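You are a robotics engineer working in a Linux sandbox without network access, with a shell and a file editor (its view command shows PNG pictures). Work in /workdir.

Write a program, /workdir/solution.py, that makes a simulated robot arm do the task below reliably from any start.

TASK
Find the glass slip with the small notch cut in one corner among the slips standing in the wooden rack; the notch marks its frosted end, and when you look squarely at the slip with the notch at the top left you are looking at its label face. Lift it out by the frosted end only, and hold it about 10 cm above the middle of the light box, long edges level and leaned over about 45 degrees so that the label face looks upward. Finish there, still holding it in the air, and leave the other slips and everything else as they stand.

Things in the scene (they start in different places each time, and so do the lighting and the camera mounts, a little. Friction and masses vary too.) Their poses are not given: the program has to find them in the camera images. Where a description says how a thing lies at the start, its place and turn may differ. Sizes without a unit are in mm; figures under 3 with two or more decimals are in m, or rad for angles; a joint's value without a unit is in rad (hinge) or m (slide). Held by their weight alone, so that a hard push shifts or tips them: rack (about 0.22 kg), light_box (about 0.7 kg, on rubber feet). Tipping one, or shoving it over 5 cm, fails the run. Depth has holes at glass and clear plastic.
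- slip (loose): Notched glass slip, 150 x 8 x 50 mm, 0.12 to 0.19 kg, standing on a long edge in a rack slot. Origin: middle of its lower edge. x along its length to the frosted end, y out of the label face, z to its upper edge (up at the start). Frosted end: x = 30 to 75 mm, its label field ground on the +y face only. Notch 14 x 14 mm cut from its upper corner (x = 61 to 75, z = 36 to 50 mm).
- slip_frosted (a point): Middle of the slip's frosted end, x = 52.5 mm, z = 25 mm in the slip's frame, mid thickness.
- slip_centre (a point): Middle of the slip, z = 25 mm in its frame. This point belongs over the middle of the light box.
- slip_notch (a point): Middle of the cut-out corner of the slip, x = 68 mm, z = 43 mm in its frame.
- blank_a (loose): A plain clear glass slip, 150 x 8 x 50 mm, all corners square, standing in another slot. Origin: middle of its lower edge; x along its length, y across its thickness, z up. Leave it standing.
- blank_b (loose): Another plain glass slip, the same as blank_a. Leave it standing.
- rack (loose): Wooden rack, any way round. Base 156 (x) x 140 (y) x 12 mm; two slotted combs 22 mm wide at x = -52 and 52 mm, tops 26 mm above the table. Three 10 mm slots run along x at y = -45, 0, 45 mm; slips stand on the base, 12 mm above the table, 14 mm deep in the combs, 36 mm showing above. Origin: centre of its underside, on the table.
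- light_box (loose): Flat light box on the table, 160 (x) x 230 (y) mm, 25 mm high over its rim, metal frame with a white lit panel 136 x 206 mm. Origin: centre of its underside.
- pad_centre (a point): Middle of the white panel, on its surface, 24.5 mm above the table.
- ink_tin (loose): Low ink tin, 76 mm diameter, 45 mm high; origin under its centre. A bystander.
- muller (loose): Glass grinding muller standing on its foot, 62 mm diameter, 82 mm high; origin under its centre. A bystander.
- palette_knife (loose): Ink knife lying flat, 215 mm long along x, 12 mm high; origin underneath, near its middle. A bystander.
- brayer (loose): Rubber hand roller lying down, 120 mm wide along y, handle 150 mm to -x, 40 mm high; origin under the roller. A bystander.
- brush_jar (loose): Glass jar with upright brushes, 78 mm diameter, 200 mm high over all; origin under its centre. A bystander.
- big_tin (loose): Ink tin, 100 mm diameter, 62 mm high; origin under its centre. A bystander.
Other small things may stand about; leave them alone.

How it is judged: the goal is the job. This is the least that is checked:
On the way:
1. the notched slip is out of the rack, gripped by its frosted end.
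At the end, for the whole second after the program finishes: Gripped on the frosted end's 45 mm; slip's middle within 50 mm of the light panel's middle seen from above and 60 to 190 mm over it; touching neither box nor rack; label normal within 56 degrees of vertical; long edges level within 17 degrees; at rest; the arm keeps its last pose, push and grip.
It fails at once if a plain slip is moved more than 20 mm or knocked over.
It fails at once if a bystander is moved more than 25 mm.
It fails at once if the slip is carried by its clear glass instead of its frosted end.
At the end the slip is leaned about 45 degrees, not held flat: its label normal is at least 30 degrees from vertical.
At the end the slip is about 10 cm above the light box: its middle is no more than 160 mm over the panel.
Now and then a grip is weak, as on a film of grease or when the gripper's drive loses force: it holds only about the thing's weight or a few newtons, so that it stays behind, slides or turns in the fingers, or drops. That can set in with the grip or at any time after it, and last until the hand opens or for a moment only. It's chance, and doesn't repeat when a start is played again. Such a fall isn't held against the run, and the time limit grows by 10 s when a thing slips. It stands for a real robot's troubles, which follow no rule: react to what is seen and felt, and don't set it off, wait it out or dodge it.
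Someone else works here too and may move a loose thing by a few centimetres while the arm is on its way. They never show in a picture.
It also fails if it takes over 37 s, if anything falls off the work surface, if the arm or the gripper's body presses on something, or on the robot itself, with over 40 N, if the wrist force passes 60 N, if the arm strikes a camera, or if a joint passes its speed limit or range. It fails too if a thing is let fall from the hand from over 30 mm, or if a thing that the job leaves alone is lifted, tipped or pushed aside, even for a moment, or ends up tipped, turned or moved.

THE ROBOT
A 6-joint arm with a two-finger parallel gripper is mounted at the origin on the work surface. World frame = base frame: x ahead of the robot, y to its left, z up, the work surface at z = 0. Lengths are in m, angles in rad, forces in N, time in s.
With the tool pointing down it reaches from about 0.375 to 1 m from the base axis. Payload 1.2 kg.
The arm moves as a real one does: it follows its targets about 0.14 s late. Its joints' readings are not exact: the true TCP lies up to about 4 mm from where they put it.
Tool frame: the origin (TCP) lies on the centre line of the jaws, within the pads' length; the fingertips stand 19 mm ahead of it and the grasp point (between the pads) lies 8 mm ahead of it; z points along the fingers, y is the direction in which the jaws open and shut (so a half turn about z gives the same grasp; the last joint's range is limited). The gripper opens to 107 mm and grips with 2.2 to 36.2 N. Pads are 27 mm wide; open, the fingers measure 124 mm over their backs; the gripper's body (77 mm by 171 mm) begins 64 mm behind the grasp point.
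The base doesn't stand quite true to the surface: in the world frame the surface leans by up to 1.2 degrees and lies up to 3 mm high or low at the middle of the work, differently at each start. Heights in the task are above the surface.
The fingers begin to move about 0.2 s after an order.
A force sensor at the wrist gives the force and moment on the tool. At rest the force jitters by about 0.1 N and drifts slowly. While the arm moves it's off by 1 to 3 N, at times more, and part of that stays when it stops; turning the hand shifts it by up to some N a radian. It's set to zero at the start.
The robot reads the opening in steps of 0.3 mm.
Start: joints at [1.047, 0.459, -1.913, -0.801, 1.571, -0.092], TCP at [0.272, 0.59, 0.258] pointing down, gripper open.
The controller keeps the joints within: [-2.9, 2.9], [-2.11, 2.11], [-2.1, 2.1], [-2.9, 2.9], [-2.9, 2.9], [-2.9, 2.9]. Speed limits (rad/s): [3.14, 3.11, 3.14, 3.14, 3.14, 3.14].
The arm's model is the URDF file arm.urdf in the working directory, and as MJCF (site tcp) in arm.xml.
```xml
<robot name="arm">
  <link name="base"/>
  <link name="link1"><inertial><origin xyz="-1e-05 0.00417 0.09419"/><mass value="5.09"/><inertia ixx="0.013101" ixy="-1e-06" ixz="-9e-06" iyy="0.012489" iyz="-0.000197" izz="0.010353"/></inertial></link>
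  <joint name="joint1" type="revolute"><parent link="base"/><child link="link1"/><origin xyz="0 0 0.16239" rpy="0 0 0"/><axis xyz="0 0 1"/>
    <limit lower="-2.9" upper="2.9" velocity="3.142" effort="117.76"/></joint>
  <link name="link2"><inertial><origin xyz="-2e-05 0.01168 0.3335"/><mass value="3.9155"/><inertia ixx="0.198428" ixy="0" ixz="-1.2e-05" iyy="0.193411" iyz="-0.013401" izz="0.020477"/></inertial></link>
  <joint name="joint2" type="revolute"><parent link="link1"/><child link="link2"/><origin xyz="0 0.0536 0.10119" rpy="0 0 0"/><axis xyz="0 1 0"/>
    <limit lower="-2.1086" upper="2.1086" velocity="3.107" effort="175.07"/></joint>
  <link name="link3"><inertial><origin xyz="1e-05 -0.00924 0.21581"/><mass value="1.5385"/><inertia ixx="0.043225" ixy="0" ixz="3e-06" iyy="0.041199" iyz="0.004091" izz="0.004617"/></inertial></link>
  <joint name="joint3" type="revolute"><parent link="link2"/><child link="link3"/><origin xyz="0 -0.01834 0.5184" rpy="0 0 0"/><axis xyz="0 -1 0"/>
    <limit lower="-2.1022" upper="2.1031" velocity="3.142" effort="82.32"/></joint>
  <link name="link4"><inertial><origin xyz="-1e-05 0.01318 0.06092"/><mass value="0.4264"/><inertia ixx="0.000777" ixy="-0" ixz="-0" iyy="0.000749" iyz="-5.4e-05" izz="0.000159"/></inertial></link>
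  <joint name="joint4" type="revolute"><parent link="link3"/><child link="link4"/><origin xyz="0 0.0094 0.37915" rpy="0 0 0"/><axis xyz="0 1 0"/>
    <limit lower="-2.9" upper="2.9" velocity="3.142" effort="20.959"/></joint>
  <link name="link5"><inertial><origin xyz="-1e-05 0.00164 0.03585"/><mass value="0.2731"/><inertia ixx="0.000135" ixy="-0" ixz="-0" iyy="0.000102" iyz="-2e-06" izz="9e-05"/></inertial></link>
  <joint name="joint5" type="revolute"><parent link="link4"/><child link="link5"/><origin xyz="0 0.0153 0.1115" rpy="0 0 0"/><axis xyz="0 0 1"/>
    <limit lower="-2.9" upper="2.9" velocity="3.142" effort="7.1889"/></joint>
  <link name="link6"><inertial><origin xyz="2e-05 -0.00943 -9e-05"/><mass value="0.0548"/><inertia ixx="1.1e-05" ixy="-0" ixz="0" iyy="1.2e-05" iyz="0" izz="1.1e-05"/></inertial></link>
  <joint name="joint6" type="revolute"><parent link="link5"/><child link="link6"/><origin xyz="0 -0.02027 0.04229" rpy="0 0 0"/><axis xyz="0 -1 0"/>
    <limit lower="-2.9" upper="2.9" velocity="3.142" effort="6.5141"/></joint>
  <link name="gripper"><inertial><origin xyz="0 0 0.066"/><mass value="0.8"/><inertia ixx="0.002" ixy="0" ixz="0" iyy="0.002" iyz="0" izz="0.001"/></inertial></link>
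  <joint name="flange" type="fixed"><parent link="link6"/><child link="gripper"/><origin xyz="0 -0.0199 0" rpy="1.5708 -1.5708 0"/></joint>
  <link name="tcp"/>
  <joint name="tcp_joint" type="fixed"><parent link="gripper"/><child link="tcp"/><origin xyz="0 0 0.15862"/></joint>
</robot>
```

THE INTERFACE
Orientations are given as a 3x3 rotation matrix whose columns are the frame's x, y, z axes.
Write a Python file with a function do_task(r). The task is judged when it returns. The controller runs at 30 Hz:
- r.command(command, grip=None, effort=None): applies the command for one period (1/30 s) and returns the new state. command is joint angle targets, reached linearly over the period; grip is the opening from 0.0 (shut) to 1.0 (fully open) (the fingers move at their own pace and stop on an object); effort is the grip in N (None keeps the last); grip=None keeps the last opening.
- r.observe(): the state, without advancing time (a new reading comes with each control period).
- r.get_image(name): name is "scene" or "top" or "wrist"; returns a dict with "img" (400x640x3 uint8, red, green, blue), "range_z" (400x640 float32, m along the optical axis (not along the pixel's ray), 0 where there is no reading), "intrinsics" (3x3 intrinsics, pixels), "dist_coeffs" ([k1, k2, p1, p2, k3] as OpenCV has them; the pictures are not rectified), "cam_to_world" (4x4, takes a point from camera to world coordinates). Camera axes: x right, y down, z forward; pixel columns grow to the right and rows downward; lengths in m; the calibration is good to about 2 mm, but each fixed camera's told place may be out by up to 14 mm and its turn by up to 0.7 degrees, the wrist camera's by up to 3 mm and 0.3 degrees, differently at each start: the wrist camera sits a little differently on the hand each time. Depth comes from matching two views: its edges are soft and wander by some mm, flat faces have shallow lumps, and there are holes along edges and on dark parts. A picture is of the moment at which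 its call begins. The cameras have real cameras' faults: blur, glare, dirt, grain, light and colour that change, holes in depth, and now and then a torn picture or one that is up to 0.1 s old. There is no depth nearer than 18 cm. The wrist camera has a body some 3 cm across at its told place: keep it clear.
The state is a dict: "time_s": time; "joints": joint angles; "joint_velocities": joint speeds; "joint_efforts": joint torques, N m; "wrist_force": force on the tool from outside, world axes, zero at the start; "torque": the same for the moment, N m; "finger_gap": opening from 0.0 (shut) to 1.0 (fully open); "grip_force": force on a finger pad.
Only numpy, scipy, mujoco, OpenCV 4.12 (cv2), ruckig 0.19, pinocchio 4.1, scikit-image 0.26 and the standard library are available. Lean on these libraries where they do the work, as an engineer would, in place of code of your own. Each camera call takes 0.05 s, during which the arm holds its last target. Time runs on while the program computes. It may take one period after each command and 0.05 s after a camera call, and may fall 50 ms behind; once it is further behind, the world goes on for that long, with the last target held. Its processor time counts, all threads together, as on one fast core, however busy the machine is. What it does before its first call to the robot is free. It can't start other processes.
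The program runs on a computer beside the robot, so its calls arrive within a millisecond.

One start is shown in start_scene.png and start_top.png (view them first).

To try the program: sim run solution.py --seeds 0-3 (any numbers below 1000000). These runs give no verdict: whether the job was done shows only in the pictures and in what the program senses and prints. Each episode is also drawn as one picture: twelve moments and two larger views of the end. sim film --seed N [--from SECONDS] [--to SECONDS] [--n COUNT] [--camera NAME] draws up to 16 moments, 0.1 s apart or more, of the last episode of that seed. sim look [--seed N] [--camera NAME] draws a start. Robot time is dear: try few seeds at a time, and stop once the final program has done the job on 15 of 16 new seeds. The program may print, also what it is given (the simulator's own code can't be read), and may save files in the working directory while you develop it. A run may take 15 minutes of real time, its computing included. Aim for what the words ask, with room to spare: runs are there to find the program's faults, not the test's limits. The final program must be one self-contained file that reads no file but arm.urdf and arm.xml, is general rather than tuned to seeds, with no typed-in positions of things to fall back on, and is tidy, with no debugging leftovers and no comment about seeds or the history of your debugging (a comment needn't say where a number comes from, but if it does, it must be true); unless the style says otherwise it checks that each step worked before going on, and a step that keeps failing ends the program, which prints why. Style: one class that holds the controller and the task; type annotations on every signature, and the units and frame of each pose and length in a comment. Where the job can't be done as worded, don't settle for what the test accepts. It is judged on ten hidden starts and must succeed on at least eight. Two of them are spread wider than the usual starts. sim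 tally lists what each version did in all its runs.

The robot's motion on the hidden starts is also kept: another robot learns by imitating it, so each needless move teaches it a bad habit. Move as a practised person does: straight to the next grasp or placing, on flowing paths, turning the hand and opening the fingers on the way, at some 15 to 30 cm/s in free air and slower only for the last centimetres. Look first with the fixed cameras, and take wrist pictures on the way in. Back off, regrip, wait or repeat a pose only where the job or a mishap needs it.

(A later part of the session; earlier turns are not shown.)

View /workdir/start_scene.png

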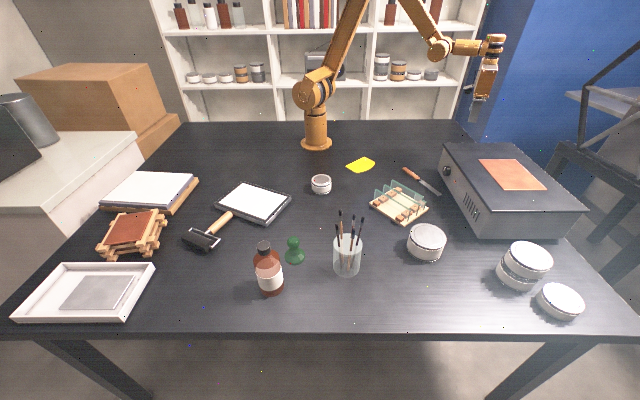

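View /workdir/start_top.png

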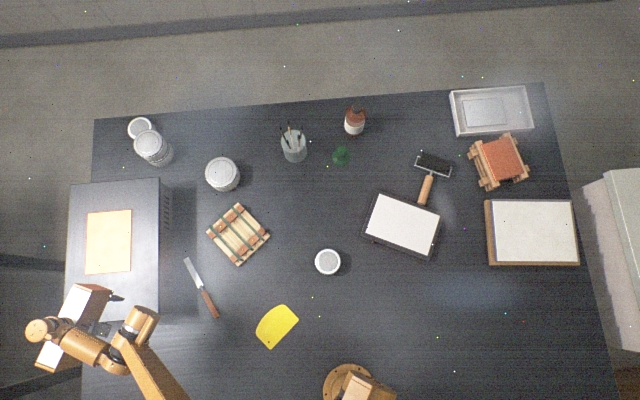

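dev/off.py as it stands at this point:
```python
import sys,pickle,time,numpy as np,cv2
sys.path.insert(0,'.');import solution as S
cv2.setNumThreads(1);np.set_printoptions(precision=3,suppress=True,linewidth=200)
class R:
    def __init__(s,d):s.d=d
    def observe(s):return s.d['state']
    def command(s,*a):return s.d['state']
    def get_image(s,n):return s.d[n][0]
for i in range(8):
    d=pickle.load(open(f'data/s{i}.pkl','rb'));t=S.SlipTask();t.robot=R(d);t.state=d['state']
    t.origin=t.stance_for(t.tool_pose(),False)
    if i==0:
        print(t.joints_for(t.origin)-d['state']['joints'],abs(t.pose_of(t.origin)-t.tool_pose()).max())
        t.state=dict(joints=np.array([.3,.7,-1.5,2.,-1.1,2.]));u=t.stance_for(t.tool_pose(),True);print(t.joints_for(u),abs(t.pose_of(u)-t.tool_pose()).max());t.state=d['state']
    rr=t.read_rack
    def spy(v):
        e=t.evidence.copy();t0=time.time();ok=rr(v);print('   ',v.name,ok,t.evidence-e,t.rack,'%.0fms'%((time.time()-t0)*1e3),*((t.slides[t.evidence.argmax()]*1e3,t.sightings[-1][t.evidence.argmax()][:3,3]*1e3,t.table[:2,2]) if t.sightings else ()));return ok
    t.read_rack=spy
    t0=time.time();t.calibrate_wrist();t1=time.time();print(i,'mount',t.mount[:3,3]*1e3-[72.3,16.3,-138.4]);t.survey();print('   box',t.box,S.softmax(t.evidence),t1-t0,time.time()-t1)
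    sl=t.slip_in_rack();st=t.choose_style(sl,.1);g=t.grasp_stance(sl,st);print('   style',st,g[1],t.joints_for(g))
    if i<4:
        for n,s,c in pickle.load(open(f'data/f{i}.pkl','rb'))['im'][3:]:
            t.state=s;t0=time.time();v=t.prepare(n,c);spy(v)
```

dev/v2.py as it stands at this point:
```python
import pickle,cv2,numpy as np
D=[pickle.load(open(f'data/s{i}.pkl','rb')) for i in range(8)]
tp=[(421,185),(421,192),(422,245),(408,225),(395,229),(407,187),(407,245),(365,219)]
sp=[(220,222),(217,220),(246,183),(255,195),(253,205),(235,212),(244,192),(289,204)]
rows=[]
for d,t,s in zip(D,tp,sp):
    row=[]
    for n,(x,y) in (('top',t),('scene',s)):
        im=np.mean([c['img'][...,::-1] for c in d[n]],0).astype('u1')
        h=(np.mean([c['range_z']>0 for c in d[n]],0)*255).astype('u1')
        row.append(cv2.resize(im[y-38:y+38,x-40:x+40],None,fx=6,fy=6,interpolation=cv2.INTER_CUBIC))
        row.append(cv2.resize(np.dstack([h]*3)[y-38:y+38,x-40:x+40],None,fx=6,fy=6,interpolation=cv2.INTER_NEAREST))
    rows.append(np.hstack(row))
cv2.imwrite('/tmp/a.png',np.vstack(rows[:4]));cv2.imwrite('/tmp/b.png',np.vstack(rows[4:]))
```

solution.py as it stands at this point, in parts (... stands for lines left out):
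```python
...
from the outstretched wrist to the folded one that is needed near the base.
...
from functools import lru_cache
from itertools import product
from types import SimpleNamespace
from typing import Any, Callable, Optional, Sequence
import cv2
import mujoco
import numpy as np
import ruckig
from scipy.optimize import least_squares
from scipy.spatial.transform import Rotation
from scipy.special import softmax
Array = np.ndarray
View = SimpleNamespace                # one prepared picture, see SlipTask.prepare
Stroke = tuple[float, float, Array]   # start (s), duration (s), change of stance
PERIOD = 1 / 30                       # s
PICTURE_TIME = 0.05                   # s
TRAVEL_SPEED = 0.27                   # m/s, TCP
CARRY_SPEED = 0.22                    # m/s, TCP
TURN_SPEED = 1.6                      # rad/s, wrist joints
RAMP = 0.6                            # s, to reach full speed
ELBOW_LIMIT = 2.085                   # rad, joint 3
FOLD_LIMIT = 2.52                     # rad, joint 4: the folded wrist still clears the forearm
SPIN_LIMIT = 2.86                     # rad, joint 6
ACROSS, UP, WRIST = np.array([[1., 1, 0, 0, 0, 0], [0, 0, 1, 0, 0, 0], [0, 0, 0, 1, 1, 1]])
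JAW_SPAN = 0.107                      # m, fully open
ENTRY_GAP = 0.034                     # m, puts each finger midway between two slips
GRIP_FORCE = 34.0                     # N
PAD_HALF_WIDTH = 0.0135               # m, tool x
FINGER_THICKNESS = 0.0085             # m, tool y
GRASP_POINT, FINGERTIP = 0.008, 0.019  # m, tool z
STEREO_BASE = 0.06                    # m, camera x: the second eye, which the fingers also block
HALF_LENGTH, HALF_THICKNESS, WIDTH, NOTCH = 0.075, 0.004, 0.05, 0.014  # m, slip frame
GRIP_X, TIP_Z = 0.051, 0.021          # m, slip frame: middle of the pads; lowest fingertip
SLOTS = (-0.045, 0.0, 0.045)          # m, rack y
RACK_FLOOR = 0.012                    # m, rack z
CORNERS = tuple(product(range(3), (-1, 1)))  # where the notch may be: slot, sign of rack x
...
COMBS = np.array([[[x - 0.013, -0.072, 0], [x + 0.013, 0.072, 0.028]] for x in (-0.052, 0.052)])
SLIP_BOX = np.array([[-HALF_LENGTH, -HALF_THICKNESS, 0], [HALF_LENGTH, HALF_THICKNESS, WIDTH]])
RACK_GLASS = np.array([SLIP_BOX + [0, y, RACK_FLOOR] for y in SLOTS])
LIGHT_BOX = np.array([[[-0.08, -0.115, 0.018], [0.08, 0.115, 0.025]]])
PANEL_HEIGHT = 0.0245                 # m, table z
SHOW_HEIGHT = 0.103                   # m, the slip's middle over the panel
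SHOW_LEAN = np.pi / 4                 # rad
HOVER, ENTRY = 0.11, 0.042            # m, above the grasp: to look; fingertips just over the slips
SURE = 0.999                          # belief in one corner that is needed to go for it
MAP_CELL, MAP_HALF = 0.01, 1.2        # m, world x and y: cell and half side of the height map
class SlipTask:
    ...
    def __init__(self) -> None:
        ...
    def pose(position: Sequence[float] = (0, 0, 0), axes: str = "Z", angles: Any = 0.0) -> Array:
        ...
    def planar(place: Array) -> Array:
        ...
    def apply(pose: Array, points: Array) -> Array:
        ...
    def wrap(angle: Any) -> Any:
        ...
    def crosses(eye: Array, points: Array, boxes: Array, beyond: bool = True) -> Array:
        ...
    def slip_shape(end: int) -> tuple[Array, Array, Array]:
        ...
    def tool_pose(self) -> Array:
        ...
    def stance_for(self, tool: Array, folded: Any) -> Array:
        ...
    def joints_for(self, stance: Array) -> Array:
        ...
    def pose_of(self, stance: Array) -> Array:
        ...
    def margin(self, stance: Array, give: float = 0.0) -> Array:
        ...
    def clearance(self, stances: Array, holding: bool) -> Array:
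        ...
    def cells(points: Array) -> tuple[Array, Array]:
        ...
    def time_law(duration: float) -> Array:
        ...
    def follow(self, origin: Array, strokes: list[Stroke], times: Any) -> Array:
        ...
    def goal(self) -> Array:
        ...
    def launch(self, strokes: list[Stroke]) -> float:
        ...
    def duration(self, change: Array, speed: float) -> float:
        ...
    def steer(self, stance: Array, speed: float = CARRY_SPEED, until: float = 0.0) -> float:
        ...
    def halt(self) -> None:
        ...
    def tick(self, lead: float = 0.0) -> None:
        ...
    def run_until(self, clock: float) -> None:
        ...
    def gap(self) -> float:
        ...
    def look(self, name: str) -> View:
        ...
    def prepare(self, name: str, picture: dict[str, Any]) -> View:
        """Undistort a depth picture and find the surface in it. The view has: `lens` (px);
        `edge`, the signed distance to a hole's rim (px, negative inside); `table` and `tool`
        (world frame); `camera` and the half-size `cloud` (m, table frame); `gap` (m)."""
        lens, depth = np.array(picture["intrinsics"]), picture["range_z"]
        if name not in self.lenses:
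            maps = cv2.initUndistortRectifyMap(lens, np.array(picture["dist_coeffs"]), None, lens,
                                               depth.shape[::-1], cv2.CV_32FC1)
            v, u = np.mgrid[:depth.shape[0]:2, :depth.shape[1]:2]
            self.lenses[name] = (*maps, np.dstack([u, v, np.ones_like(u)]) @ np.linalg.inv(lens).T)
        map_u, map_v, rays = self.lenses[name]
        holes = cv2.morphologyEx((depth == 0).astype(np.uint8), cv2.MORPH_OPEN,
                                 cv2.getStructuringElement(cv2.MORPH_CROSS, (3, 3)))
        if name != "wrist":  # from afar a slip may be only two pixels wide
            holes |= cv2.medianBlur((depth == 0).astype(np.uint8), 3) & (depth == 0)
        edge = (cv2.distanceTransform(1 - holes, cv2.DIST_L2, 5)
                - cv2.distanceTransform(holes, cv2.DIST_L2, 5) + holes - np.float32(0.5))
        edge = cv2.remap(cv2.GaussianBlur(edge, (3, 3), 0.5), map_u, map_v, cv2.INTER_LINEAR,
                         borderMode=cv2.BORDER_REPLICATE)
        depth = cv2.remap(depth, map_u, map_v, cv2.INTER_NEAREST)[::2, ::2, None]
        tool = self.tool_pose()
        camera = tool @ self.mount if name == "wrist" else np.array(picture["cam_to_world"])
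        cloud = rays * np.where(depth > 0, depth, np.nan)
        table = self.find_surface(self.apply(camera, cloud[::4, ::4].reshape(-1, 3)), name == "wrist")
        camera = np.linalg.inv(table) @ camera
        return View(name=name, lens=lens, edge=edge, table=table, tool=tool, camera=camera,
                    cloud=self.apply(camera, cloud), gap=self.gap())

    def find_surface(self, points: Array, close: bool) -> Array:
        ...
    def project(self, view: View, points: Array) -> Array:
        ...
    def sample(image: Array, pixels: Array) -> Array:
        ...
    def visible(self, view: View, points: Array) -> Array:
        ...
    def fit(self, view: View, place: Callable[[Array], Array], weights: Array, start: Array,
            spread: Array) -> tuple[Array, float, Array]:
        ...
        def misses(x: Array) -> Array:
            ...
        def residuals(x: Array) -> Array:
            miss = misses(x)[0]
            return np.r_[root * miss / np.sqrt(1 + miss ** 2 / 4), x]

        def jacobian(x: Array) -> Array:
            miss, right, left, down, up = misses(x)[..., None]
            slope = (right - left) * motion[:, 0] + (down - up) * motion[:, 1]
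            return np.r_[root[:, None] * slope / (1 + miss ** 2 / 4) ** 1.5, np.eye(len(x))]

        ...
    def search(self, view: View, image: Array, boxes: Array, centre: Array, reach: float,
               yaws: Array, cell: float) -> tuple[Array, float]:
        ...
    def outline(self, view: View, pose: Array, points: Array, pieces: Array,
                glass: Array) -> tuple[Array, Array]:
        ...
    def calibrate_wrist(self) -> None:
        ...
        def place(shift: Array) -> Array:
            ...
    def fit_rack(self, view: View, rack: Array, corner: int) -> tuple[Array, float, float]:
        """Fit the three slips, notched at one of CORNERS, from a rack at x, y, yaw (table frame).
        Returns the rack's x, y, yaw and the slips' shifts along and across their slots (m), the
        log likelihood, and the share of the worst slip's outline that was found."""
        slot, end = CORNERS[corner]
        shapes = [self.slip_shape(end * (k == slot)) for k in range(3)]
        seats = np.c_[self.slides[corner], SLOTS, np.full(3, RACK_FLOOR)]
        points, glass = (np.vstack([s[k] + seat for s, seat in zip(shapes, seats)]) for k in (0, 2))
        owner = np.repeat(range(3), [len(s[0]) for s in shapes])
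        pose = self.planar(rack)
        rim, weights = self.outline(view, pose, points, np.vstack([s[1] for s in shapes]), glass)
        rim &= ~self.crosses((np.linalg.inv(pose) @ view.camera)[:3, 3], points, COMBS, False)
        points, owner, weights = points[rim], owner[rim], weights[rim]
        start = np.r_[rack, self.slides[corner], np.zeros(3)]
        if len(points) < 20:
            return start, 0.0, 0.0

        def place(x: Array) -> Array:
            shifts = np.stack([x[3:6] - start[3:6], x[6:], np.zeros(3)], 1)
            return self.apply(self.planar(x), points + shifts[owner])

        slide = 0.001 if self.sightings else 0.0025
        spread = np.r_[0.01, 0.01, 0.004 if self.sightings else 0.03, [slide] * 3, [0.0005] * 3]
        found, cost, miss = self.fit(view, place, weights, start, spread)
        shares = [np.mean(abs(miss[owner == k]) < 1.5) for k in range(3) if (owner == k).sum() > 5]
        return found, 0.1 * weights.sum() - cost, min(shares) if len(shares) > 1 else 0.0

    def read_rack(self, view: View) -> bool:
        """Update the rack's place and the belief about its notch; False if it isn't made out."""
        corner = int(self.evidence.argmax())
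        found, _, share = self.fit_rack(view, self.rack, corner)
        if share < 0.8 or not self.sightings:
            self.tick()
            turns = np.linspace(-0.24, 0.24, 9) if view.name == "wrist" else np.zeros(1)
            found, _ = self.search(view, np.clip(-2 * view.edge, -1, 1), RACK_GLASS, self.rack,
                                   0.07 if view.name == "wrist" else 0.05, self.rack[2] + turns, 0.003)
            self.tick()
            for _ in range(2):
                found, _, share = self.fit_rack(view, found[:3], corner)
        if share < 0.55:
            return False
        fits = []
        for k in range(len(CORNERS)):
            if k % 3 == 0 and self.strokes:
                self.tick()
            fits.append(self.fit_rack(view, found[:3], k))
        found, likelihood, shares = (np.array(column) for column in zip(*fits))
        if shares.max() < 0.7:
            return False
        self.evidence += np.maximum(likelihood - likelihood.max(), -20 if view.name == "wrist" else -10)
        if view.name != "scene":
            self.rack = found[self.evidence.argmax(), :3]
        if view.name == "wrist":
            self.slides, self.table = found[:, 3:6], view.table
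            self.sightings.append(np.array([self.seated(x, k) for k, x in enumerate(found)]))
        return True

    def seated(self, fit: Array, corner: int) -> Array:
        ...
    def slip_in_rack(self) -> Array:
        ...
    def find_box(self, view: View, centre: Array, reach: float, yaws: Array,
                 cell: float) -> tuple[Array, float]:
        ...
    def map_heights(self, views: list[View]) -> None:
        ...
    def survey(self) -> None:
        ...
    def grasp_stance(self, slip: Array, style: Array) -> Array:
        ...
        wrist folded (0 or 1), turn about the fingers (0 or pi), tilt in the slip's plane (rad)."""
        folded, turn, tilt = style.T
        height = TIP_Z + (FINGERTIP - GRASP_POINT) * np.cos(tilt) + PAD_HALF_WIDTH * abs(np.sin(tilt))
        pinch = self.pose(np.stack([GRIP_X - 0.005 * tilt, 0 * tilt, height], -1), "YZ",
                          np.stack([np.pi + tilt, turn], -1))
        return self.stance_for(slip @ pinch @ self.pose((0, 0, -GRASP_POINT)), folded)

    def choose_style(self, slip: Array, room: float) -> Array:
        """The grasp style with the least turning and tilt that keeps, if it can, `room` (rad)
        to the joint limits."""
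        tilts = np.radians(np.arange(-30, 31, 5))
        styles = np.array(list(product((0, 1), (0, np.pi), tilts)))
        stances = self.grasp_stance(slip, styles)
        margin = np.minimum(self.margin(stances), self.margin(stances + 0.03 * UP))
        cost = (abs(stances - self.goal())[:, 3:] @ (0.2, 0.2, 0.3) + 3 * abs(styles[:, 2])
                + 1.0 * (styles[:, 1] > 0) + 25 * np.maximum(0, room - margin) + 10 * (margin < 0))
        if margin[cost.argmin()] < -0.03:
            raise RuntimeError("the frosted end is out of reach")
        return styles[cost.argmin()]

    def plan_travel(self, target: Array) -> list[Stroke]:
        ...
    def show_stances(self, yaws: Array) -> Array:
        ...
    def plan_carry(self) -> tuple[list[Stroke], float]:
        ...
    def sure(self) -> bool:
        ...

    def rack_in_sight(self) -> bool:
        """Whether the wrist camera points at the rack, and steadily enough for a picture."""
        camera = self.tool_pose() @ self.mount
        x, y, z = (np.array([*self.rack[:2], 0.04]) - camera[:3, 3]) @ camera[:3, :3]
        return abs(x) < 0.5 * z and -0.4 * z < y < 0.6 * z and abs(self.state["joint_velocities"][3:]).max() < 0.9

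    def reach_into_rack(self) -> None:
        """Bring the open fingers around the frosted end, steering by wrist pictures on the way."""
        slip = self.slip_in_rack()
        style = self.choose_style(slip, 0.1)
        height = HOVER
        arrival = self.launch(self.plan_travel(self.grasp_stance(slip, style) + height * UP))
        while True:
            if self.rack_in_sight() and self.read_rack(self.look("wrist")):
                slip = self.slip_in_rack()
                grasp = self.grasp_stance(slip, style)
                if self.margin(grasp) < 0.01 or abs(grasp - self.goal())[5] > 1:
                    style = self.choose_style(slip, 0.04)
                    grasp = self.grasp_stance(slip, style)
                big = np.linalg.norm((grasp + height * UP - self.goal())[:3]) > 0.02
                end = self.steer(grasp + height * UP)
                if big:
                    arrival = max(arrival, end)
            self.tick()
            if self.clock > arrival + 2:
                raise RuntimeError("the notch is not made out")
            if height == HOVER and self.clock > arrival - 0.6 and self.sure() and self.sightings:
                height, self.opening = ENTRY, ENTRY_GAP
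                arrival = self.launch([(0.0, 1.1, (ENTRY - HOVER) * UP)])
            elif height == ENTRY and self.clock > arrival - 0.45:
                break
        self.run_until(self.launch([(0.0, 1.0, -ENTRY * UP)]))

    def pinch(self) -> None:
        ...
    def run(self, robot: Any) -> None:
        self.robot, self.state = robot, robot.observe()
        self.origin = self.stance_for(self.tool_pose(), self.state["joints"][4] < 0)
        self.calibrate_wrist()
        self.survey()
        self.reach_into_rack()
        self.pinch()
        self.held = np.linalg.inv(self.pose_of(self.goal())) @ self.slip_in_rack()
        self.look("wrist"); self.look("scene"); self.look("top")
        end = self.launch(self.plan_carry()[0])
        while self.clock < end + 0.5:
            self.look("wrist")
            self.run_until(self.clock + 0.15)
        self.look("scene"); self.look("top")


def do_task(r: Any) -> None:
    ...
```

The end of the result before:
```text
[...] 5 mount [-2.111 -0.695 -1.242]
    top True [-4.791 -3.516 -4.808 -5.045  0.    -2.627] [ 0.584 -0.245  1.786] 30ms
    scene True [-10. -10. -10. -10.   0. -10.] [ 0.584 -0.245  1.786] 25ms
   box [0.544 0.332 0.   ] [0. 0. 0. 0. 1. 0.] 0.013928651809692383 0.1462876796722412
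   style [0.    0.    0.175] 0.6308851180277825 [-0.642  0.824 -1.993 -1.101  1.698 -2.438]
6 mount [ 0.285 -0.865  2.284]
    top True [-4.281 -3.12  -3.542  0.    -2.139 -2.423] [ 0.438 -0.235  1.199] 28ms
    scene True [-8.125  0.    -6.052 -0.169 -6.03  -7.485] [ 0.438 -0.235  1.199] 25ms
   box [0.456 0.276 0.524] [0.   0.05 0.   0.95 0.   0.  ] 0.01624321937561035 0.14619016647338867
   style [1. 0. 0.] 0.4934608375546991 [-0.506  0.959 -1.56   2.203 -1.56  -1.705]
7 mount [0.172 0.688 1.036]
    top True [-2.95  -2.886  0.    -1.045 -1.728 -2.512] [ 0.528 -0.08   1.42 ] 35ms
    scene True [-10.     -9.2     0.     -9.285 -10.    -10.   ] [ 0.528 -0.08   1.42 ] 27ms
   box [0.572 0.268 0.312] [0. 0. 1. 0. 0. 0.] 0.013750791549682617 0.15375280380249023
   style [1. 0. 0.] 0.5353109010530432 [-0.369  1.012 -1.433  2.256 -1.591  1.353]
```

```bash
cd /workdir; cat > dev/off2.py <<'E'
exec(open('dev/off.py').read().split('for i in range(8)')[0])
ims=[]
for i,ks in((1,(3,6,7,9)),(0,(3,4))):
    d=pickle.load(open(f'data/s{i}.pkl','rb'));t=S.SlipTask();t.robot=R(d);t.state=d['state']
    t.origin=t.stance_for(t.tool_pose(),False);t.calibrate_wrist();t.survey()
    f=t.fit;last={}
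    def spy(v,place,*a):
        r=f(v,place,*a);last['p']=t.project(v,place(r[0]));last['m']=r[2];last['x']=r[0];return r
    t.fit=spy
    for k,(n,s,c) in enumerate(pickle.load(open(f'data/f{i}.pkl','rb'))['im'][3:]):
        t.state=s;v=t.prepare(n,c);t.read_rack(v)
        if k in ks:
            t.fit_rack(v,t.rack,t.evidence.argmax());print(last['x'][3:]*1e3,np.median(last['m']),np.median(abs(last['m'])))
            im=cv2.remap(c['img'][...,::-1].copy(),*t.lenses['wrist'][:2],1);im[v.edge<0]//=2
            im=cv2.resize(im,None,fx=2,fy=2)
            for p,m in zip(last['p'],last['m']):cv2.circle(im,tuple((p*2+.5).astype(int)),2,(0,255,0) if abs(m)<1.5 else (0,0,255),-1)
            ims.append(im[:,220:860])
cv2.imwrite('/tmp/a.png',np.vstack([np.hstack(ims[:3]),np.hstack(ims[3:])]))
E
python dev/off2.py
```

View /tmp/a.png

```text
[-0.539 -1.667  2.203 -0.021  0.007  0.014] -0.18831497 0.2342072
[-1.534 -0.267  1.817 -0.116  0.05   0.065] -0.23379028 0.28932557
[-1.507 -0.362  1.886 -0.095  0.051  0.043] -0.09734255 0.23806024
[-1.547 -0.541  2.118 -0.142  0.057  0.084] -0.13466328 0.2507186
[-1.586 -1.1    2.684 -0.26  -0.014  0.275] -0.2676204 0.3121481
[-1.928 -1.02   2.945 -0.257 -0.08   0.339] -0.25955245 0.32400066
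```

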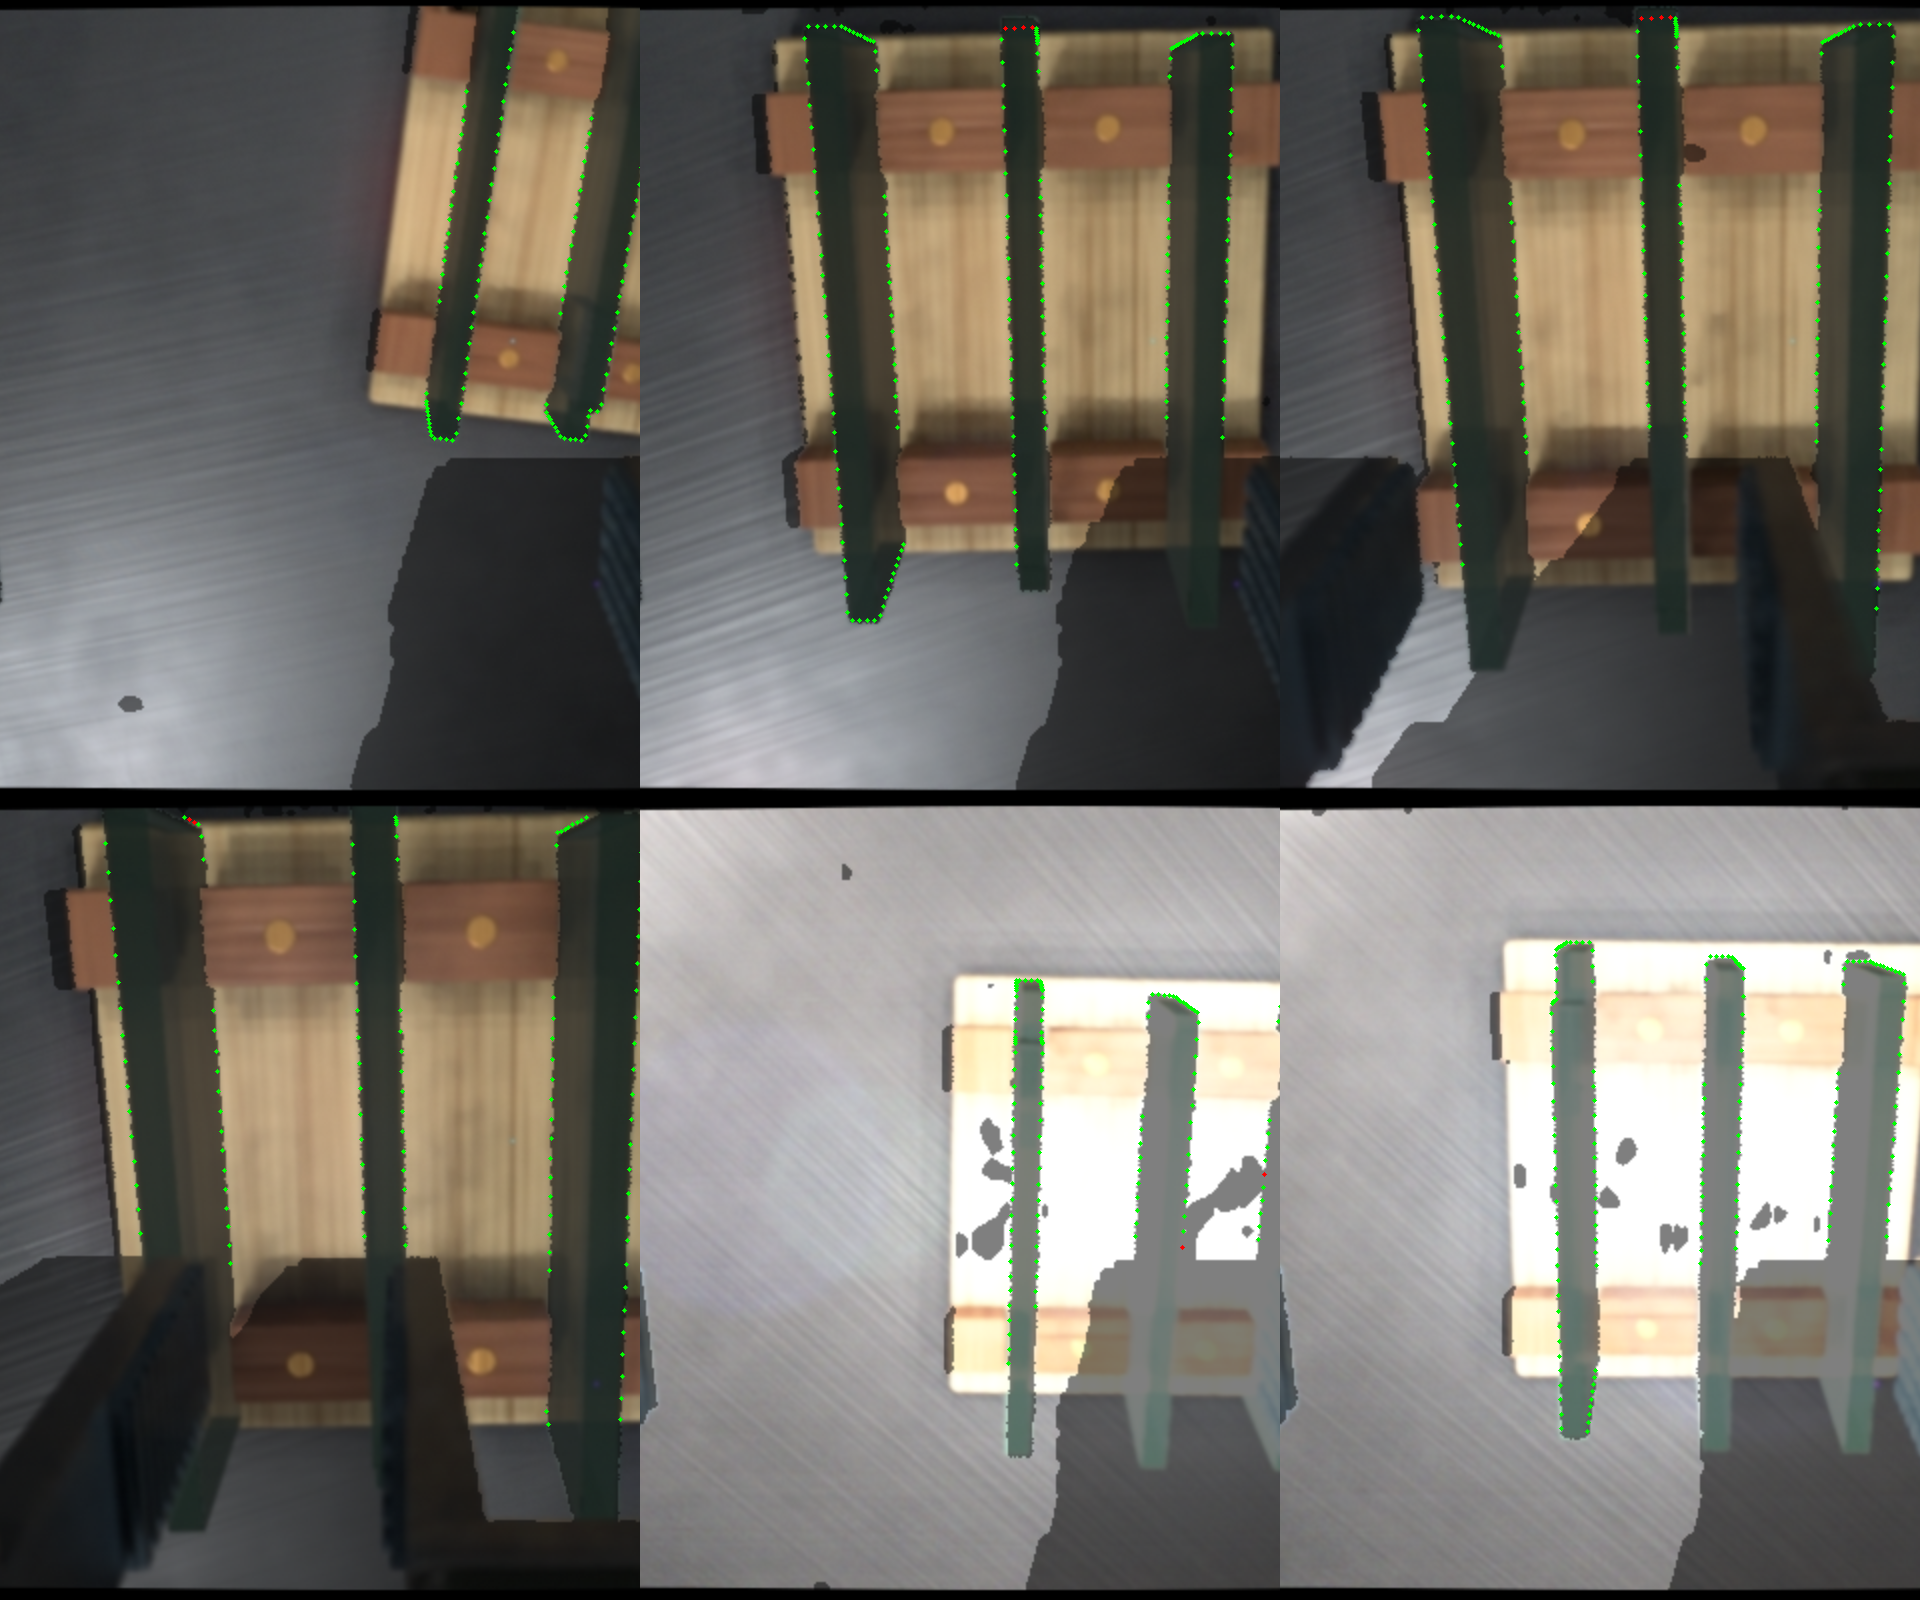

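```bash
cd /workdir; python - <<'E'
s=open('solution.py').read()
s=s.replace('''            miss = misses(x)[0]
            return np.r_[root * miss / np.sqrt(1 + miss ** 2 / 4), x]
''','''            miss = misses(x)[0]
            return np.r_[root * miss / (1 + miss ** 2 / 2) ** 0.35, x]
''').replace('''            return np.r_[root[:, None] * slope / (1 + miss ** 2 / 4) ** 1.5, np.eye(len(x))]
''','''            gain = root[:, None] * (1 + 0.15 * miss ** 2) / (1 + miss ** 2 / 2) ** 1.35
            return np.r_[gain * slope, np.eye(len(x))]
''').replace("holes - np.float32(0.5))","holes - np.float32(0.3))")
s=s.replace('''        return found, 0.1 * weights.sum() - cost, min(shares) if len(shares) > 1 else 0.0''','''        return found, cost, weights.sum(), min(shares) if len(shares) > 1 else 0.0''').replace("return start, 0.0, 0.0","return start, 1.0, 1.0, 0.0")
s=s.replace('''        found, likelihood, shares = (np.array(column) for column in zip(*fits))
''','''        found, costs, weights, shares = (np.array(column) for column in zip(*fits))
        likelihood = -costs / weights * weights.mean()
''')
open('solution.py','w').write(s)
E
OMP_NUM_THREADS=1 OPENBLAS_NUM_THREADS=1 python dev/off.py | cut -c1-150 | grep -v -e False -e style
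cat > dev/hook.py <<'E'

import pickle as _pk
class _Log:
    def __init__(s,r):s.r=r;s.im=[];s.st=[];s.s0=r.observe();s.ev=[]
    def observe(s):return s.r.observe()
    def command(s,q,g=None,e=None):
        st=s.r.command(q,g,e);s.st.append((np.array(q),g,e,st));return st
    def get_image(s,n):
        st=s.r.observe();c=s.r.get_image(n);s.im.append((n,st,c));return c
_do=do_task
def do_task(r):
    L=_Log(r);np.set_printoptions(precision=3,suppress=True,linewidth=200)
    def wrap(name,show):
        f=getattr(SlipTask,name,None)
        if f is None:return
        def g(t,*a,**k):
            out=f(t,*a,**k);L.ev.append('%.2f %s %s'%(t.state['time_s'],name,show(t,a,out)));return out
        setattr(SlipTask,name,g)
    wrap('read_rack',lambda t,a,o:f"{a[0].name} {o} {np.round(t.evidence-t.evidence.max())} "+(str(np.round(t.sightings[-1][t.evidence.argmax()][:3]@[.051,0,.03,1]*1e3,1)) if t.sightings else '')+' yaw %.3f z %.3f'%(t.rack[2],a[0].tool[2,3]))
    wrap('choose_style',lambda t,a,o:f"{o} r %.3f"%t.grasp_stance(a[0],o)[1])
    wrap('survey',lambda t,a,o:f"box {t.box}")
    for n in EXTRA:wrap(n,EXTRA[n])
    try:_do(L)
    finally:
        tag='%d'%int(abs([c for n,_,c in L.im if n=='top'][0]['cam_to_world'][0][3])*1e7)
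        print('TAG',tag);open(f'/workdir/data/r_{tag}.txt','w').write('\n'.join(L.ev)+'\n')
        _pk.dump(dict(im=L.im,st=L.st,s0=L.s0),open(f'/workdir/data/r_{tag}.pkl','wb'))
_p=lambda t,a,o:str(o)
EXTRA={'reach_into_rack':_p,'pinch':lambda t,a,o:f"{o} gap %.1f F %.1f"%(t.gap()*1e3,t.state['grip_force'])}
E
cat > dev/go.sh <<'E'
#!/bin/bash
# usage: go.sh seeds [extra hook]
cd /workdir; cat solution.py dev/hook.py $2 > dev/run.py
sim run dev/run.py --seeds $1 > /tmp/out.txt
awk '/^seed [0-9]+:/{s=$2+0} /TAG/{print s,$2}' /tmp/out.txt | while read s t; do mv data/r_$t.pkl data/r$s.pkl; mv data/r_$t.txt data/r$s.txt; done
grep -v -e TAG -e printed: /tmp/out.txt | sed 's/(forces smoothed.*limit)//'
E
chmod +x dev/go.sh; df -h . | tail -1; dev/go.sh 0-3; tail -n 30 data/r[0-3].txt
```

```text
[-0. -0.  0.  0.  0.  0.] 7.771561172376096e-16
[ 0.3  0.7 -1.5  2.  -1.1  2. ] 5.551115123125783e-16
0 mount [ 1.601 -0.85   1.383]
/dev/vda        252G  2.2G   80G   3% /
seed 0: stopped at 0.22 s: the program stopped with an error, or used up its computing time (0.22 s)
  peaks : {'wrist_N': 0.01, 'joint_speed': 0.0}
    Traceback (most recent call last):
      File "/workdir/dev/run.py", line 737, in do_task
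        try:_do(L)
            ~~~^^^
      File "/workdir/dev/run.py", line 712, in do_task
        SlipTask().run(r)
        ~~~~~~~~~~~~~~^^^
      File "/workdir/dev/run.py", line 696, in run
        self.survey()
        ~~~~~~~~~~~^^
      File "/workdir/dev/run.py", line 731, in g
        out=f(t,*a,**k);L.ev.append('%.2f %s %s'%(t.state['time_s'],name,show(t,a,out)));return out
      File "/workdir/dev/run.py", line 574, in survey
        if score > 0.35 and box_score > 0.5 and self.read_rack(top):
                                                ~~~~~~~~~~~~~~^^^^^
      File "/workdir/dev/run.py", line 731, in g
        out=f(t,*a,**k);L.ev.append('%.2f %s %s'%(t.state['time_s'],name,show(t,a,out)));return out
      File "/workdir/dev/run.py", line 497, in read_rack
        found, _, share = self.fit_rack(view, self.rack, corner)
        ^^^^^^^^^^^^^^^
    ValueError: too many values to unpack (expected 3)
seed 1: stopped at 0.22 s: the program stopped with an error, or used up its computing time (0.22 s)
  peaks : {'wrist_N': 0.01, 'joint_speed': 0.0}
    Traceback (most recent call last):
      File "/workdir/dev/run.py", line 737, in do_task
        try:_do(L)
            ~~~^^^
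      File "/workdir/dev/run.py", line 712, in do_task
        SlipTask().run(r)
        ~~~~~~~~~~~~~~^^^
      File "/workdir/dev/run.py", line 696, in run
        self.survey()
        ~~~~~~~~~~~^^
      File "/workdir/dev/run.py", line 731, in g
        out=f(t,*a,**k);L.ev.append('%.2f %s %s'%(t.state['time_s'],name,show(t,a,out)));return out
      File "/workdir/dev/run.py", line 574, in survey
        if score > 0.35 and box_score > 0.5 and self.read_rack(top):
                                                ~~~~~~~~~~~~~~^^^^^
      File "/workdir/dev/run.py", line 731, in g
        out=f(t,*a,**k);L.ev.append('%.2f %s %s'%(t.state['time_s'],name,show(t,a,out)));return out
      File "/workdir/dev/run.py", line 497, in read_rack
        found, _, share = self.fit_rack(view, self.rack, corner)
        ^^^^^^^^^^^^^^^
    ValueError: too many values to unpack (expected 3)
seed 2: stopped at 0.22 s: the program stopped with an error, or used up its computing time (0.22 s)
  peaks : {'wrist_N': 0.03, 'joint_speed': 0.0}
    Traceback (most recent call last):
      File "/workdir/dev/run.py", line 737, in do_task
        try:_do(L)
            ~~~^^^
      File "/workdir/dev/run.py", line 712, in do_task
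        SlipTask().run(r)
        ~~~~~~~~~~~~~~^^^
      File "/workdir/dev/run.py", line 696, in run
        self.survey()
        ~~~~~~~~~~~^^
      File "/workdir/dev/run.py", line 731, in g
        out=f(t,*a,**k);L.ev.append('%.2f %s %s'%(t.state['time_s'],name,show(t,a,out)));return out
      File "/workdir/dev/run.py", line 574, in survey
        if score > 0.35 and box_score > 0.5 and self.read_rack(top):
                                                ~~~~~~~~~~~~~~^^^^^
      File "/workdir/dev/run.py", line 731, in g
        out=f(t,*a,**k);L.ev.append('%.2f %s %s'%(t.state['time_s'],name,show(t,a,out)));return out
      File "/workdir/dev/run.py", line 497, in read_rack
        found, _, share = self.fit_rack(view, self.rack, corner)
        ^^^^^^^^^^^^^^^
    ValueError: too many values to unpack (expected 3)
seed 3: stopped at 0.22 s: the program stopped with an error, or used up its computing time (0.22 s)
  peaks : {'wrist_N': 0.01, 'joint_speed': 0.0}
    Traceback (most recent call last):
      File "/workdir/dev/run.py", line 737, in do_task
        try:_do(L)
            ~~~^^^
      File "/workdir/dev/run.py", line 712, in do_task
        SlipTask().run(r)
        ~~~~~~~~~~~~~~^^^
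      File "/workdir/dev/run.py", line 696, in run
        self.survey()
        ~~~~~~~~~~~^^
      File "/workdir/dev/run.py", line 731, in g
        out=f(t,*a,**k);L.ev.append('%.2f %s %s'%(t.state['time_s'],name,show(t,a,out)));return out
      File "/workdir/dev/run.py", line 574, in survey
        if score > 0.35 and box_score > 0.5 and self.read_rack(top):
                                                ~~~~~~~~~~~~~~^^^^^
      File "/workdir/dev/run.py", line 731, in g
        out=f(t,*a,**k);L.ev.append('%.2f %s %s'%(t.state['time_s'],name,show(t,a,out)));return out
      File "/workdir/dev/run.py", line 497, in read_rack
        found, _, share = self.fit_rack(view, self.rack, corner)
        ^^^^^^^^^^^^^^^
    ValueError: too many values to unpack (expected 3)
4 run
==> data/r0.txt <==


==> data/r1.txt <==


==> data/r2.txt <==


==> data/r3.txt <==

Traceback (most recent call last):
  File "/workdir/dev/off.py", line 19, in <module>
    t0=time.time();t.calibrate_wrist();t1=time.time();print(i,'mount',t.mount[:3,3]*1e3-[72.3,16.3,-138.4]);t.survey();print('   box',t.box,S.softmax(t.evidence),t1-t0,time.time()-t1)
                                                                                                            ~~~~~~~~^^
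  File "/workdir/solution.py", line 574, in survey
    if score > 0.35 and box_score > 0.5 and self.read_rack(top):
                                            ~~~~~~~~~~~~~~^^^^^
  File "/workdir/dev/off.py", line 17, in spy
    e=t.evidence.copy();t0=time.time();ok=rr(v);print('   ',v.name,ok,t.evidence-e,t.rack,'%.0fms'%((time.time()-t0)*1e3),*((t.slides[t.evidence.argmax()]*1e3,t.sightings[-1][t.evidence.argmax()][:3,3]*1e3,t.table[:2,2]) if t.sightings else ()));return ok
                                          ~~^^^
  File "/workdir/solution.py", line 497, in read_rack
    found, _, share = self.fit_rack(view, self.rack, corner)
    ^^^^^^^^^^^^^^^
ValueError: too many values to unpack (expected 3)
```

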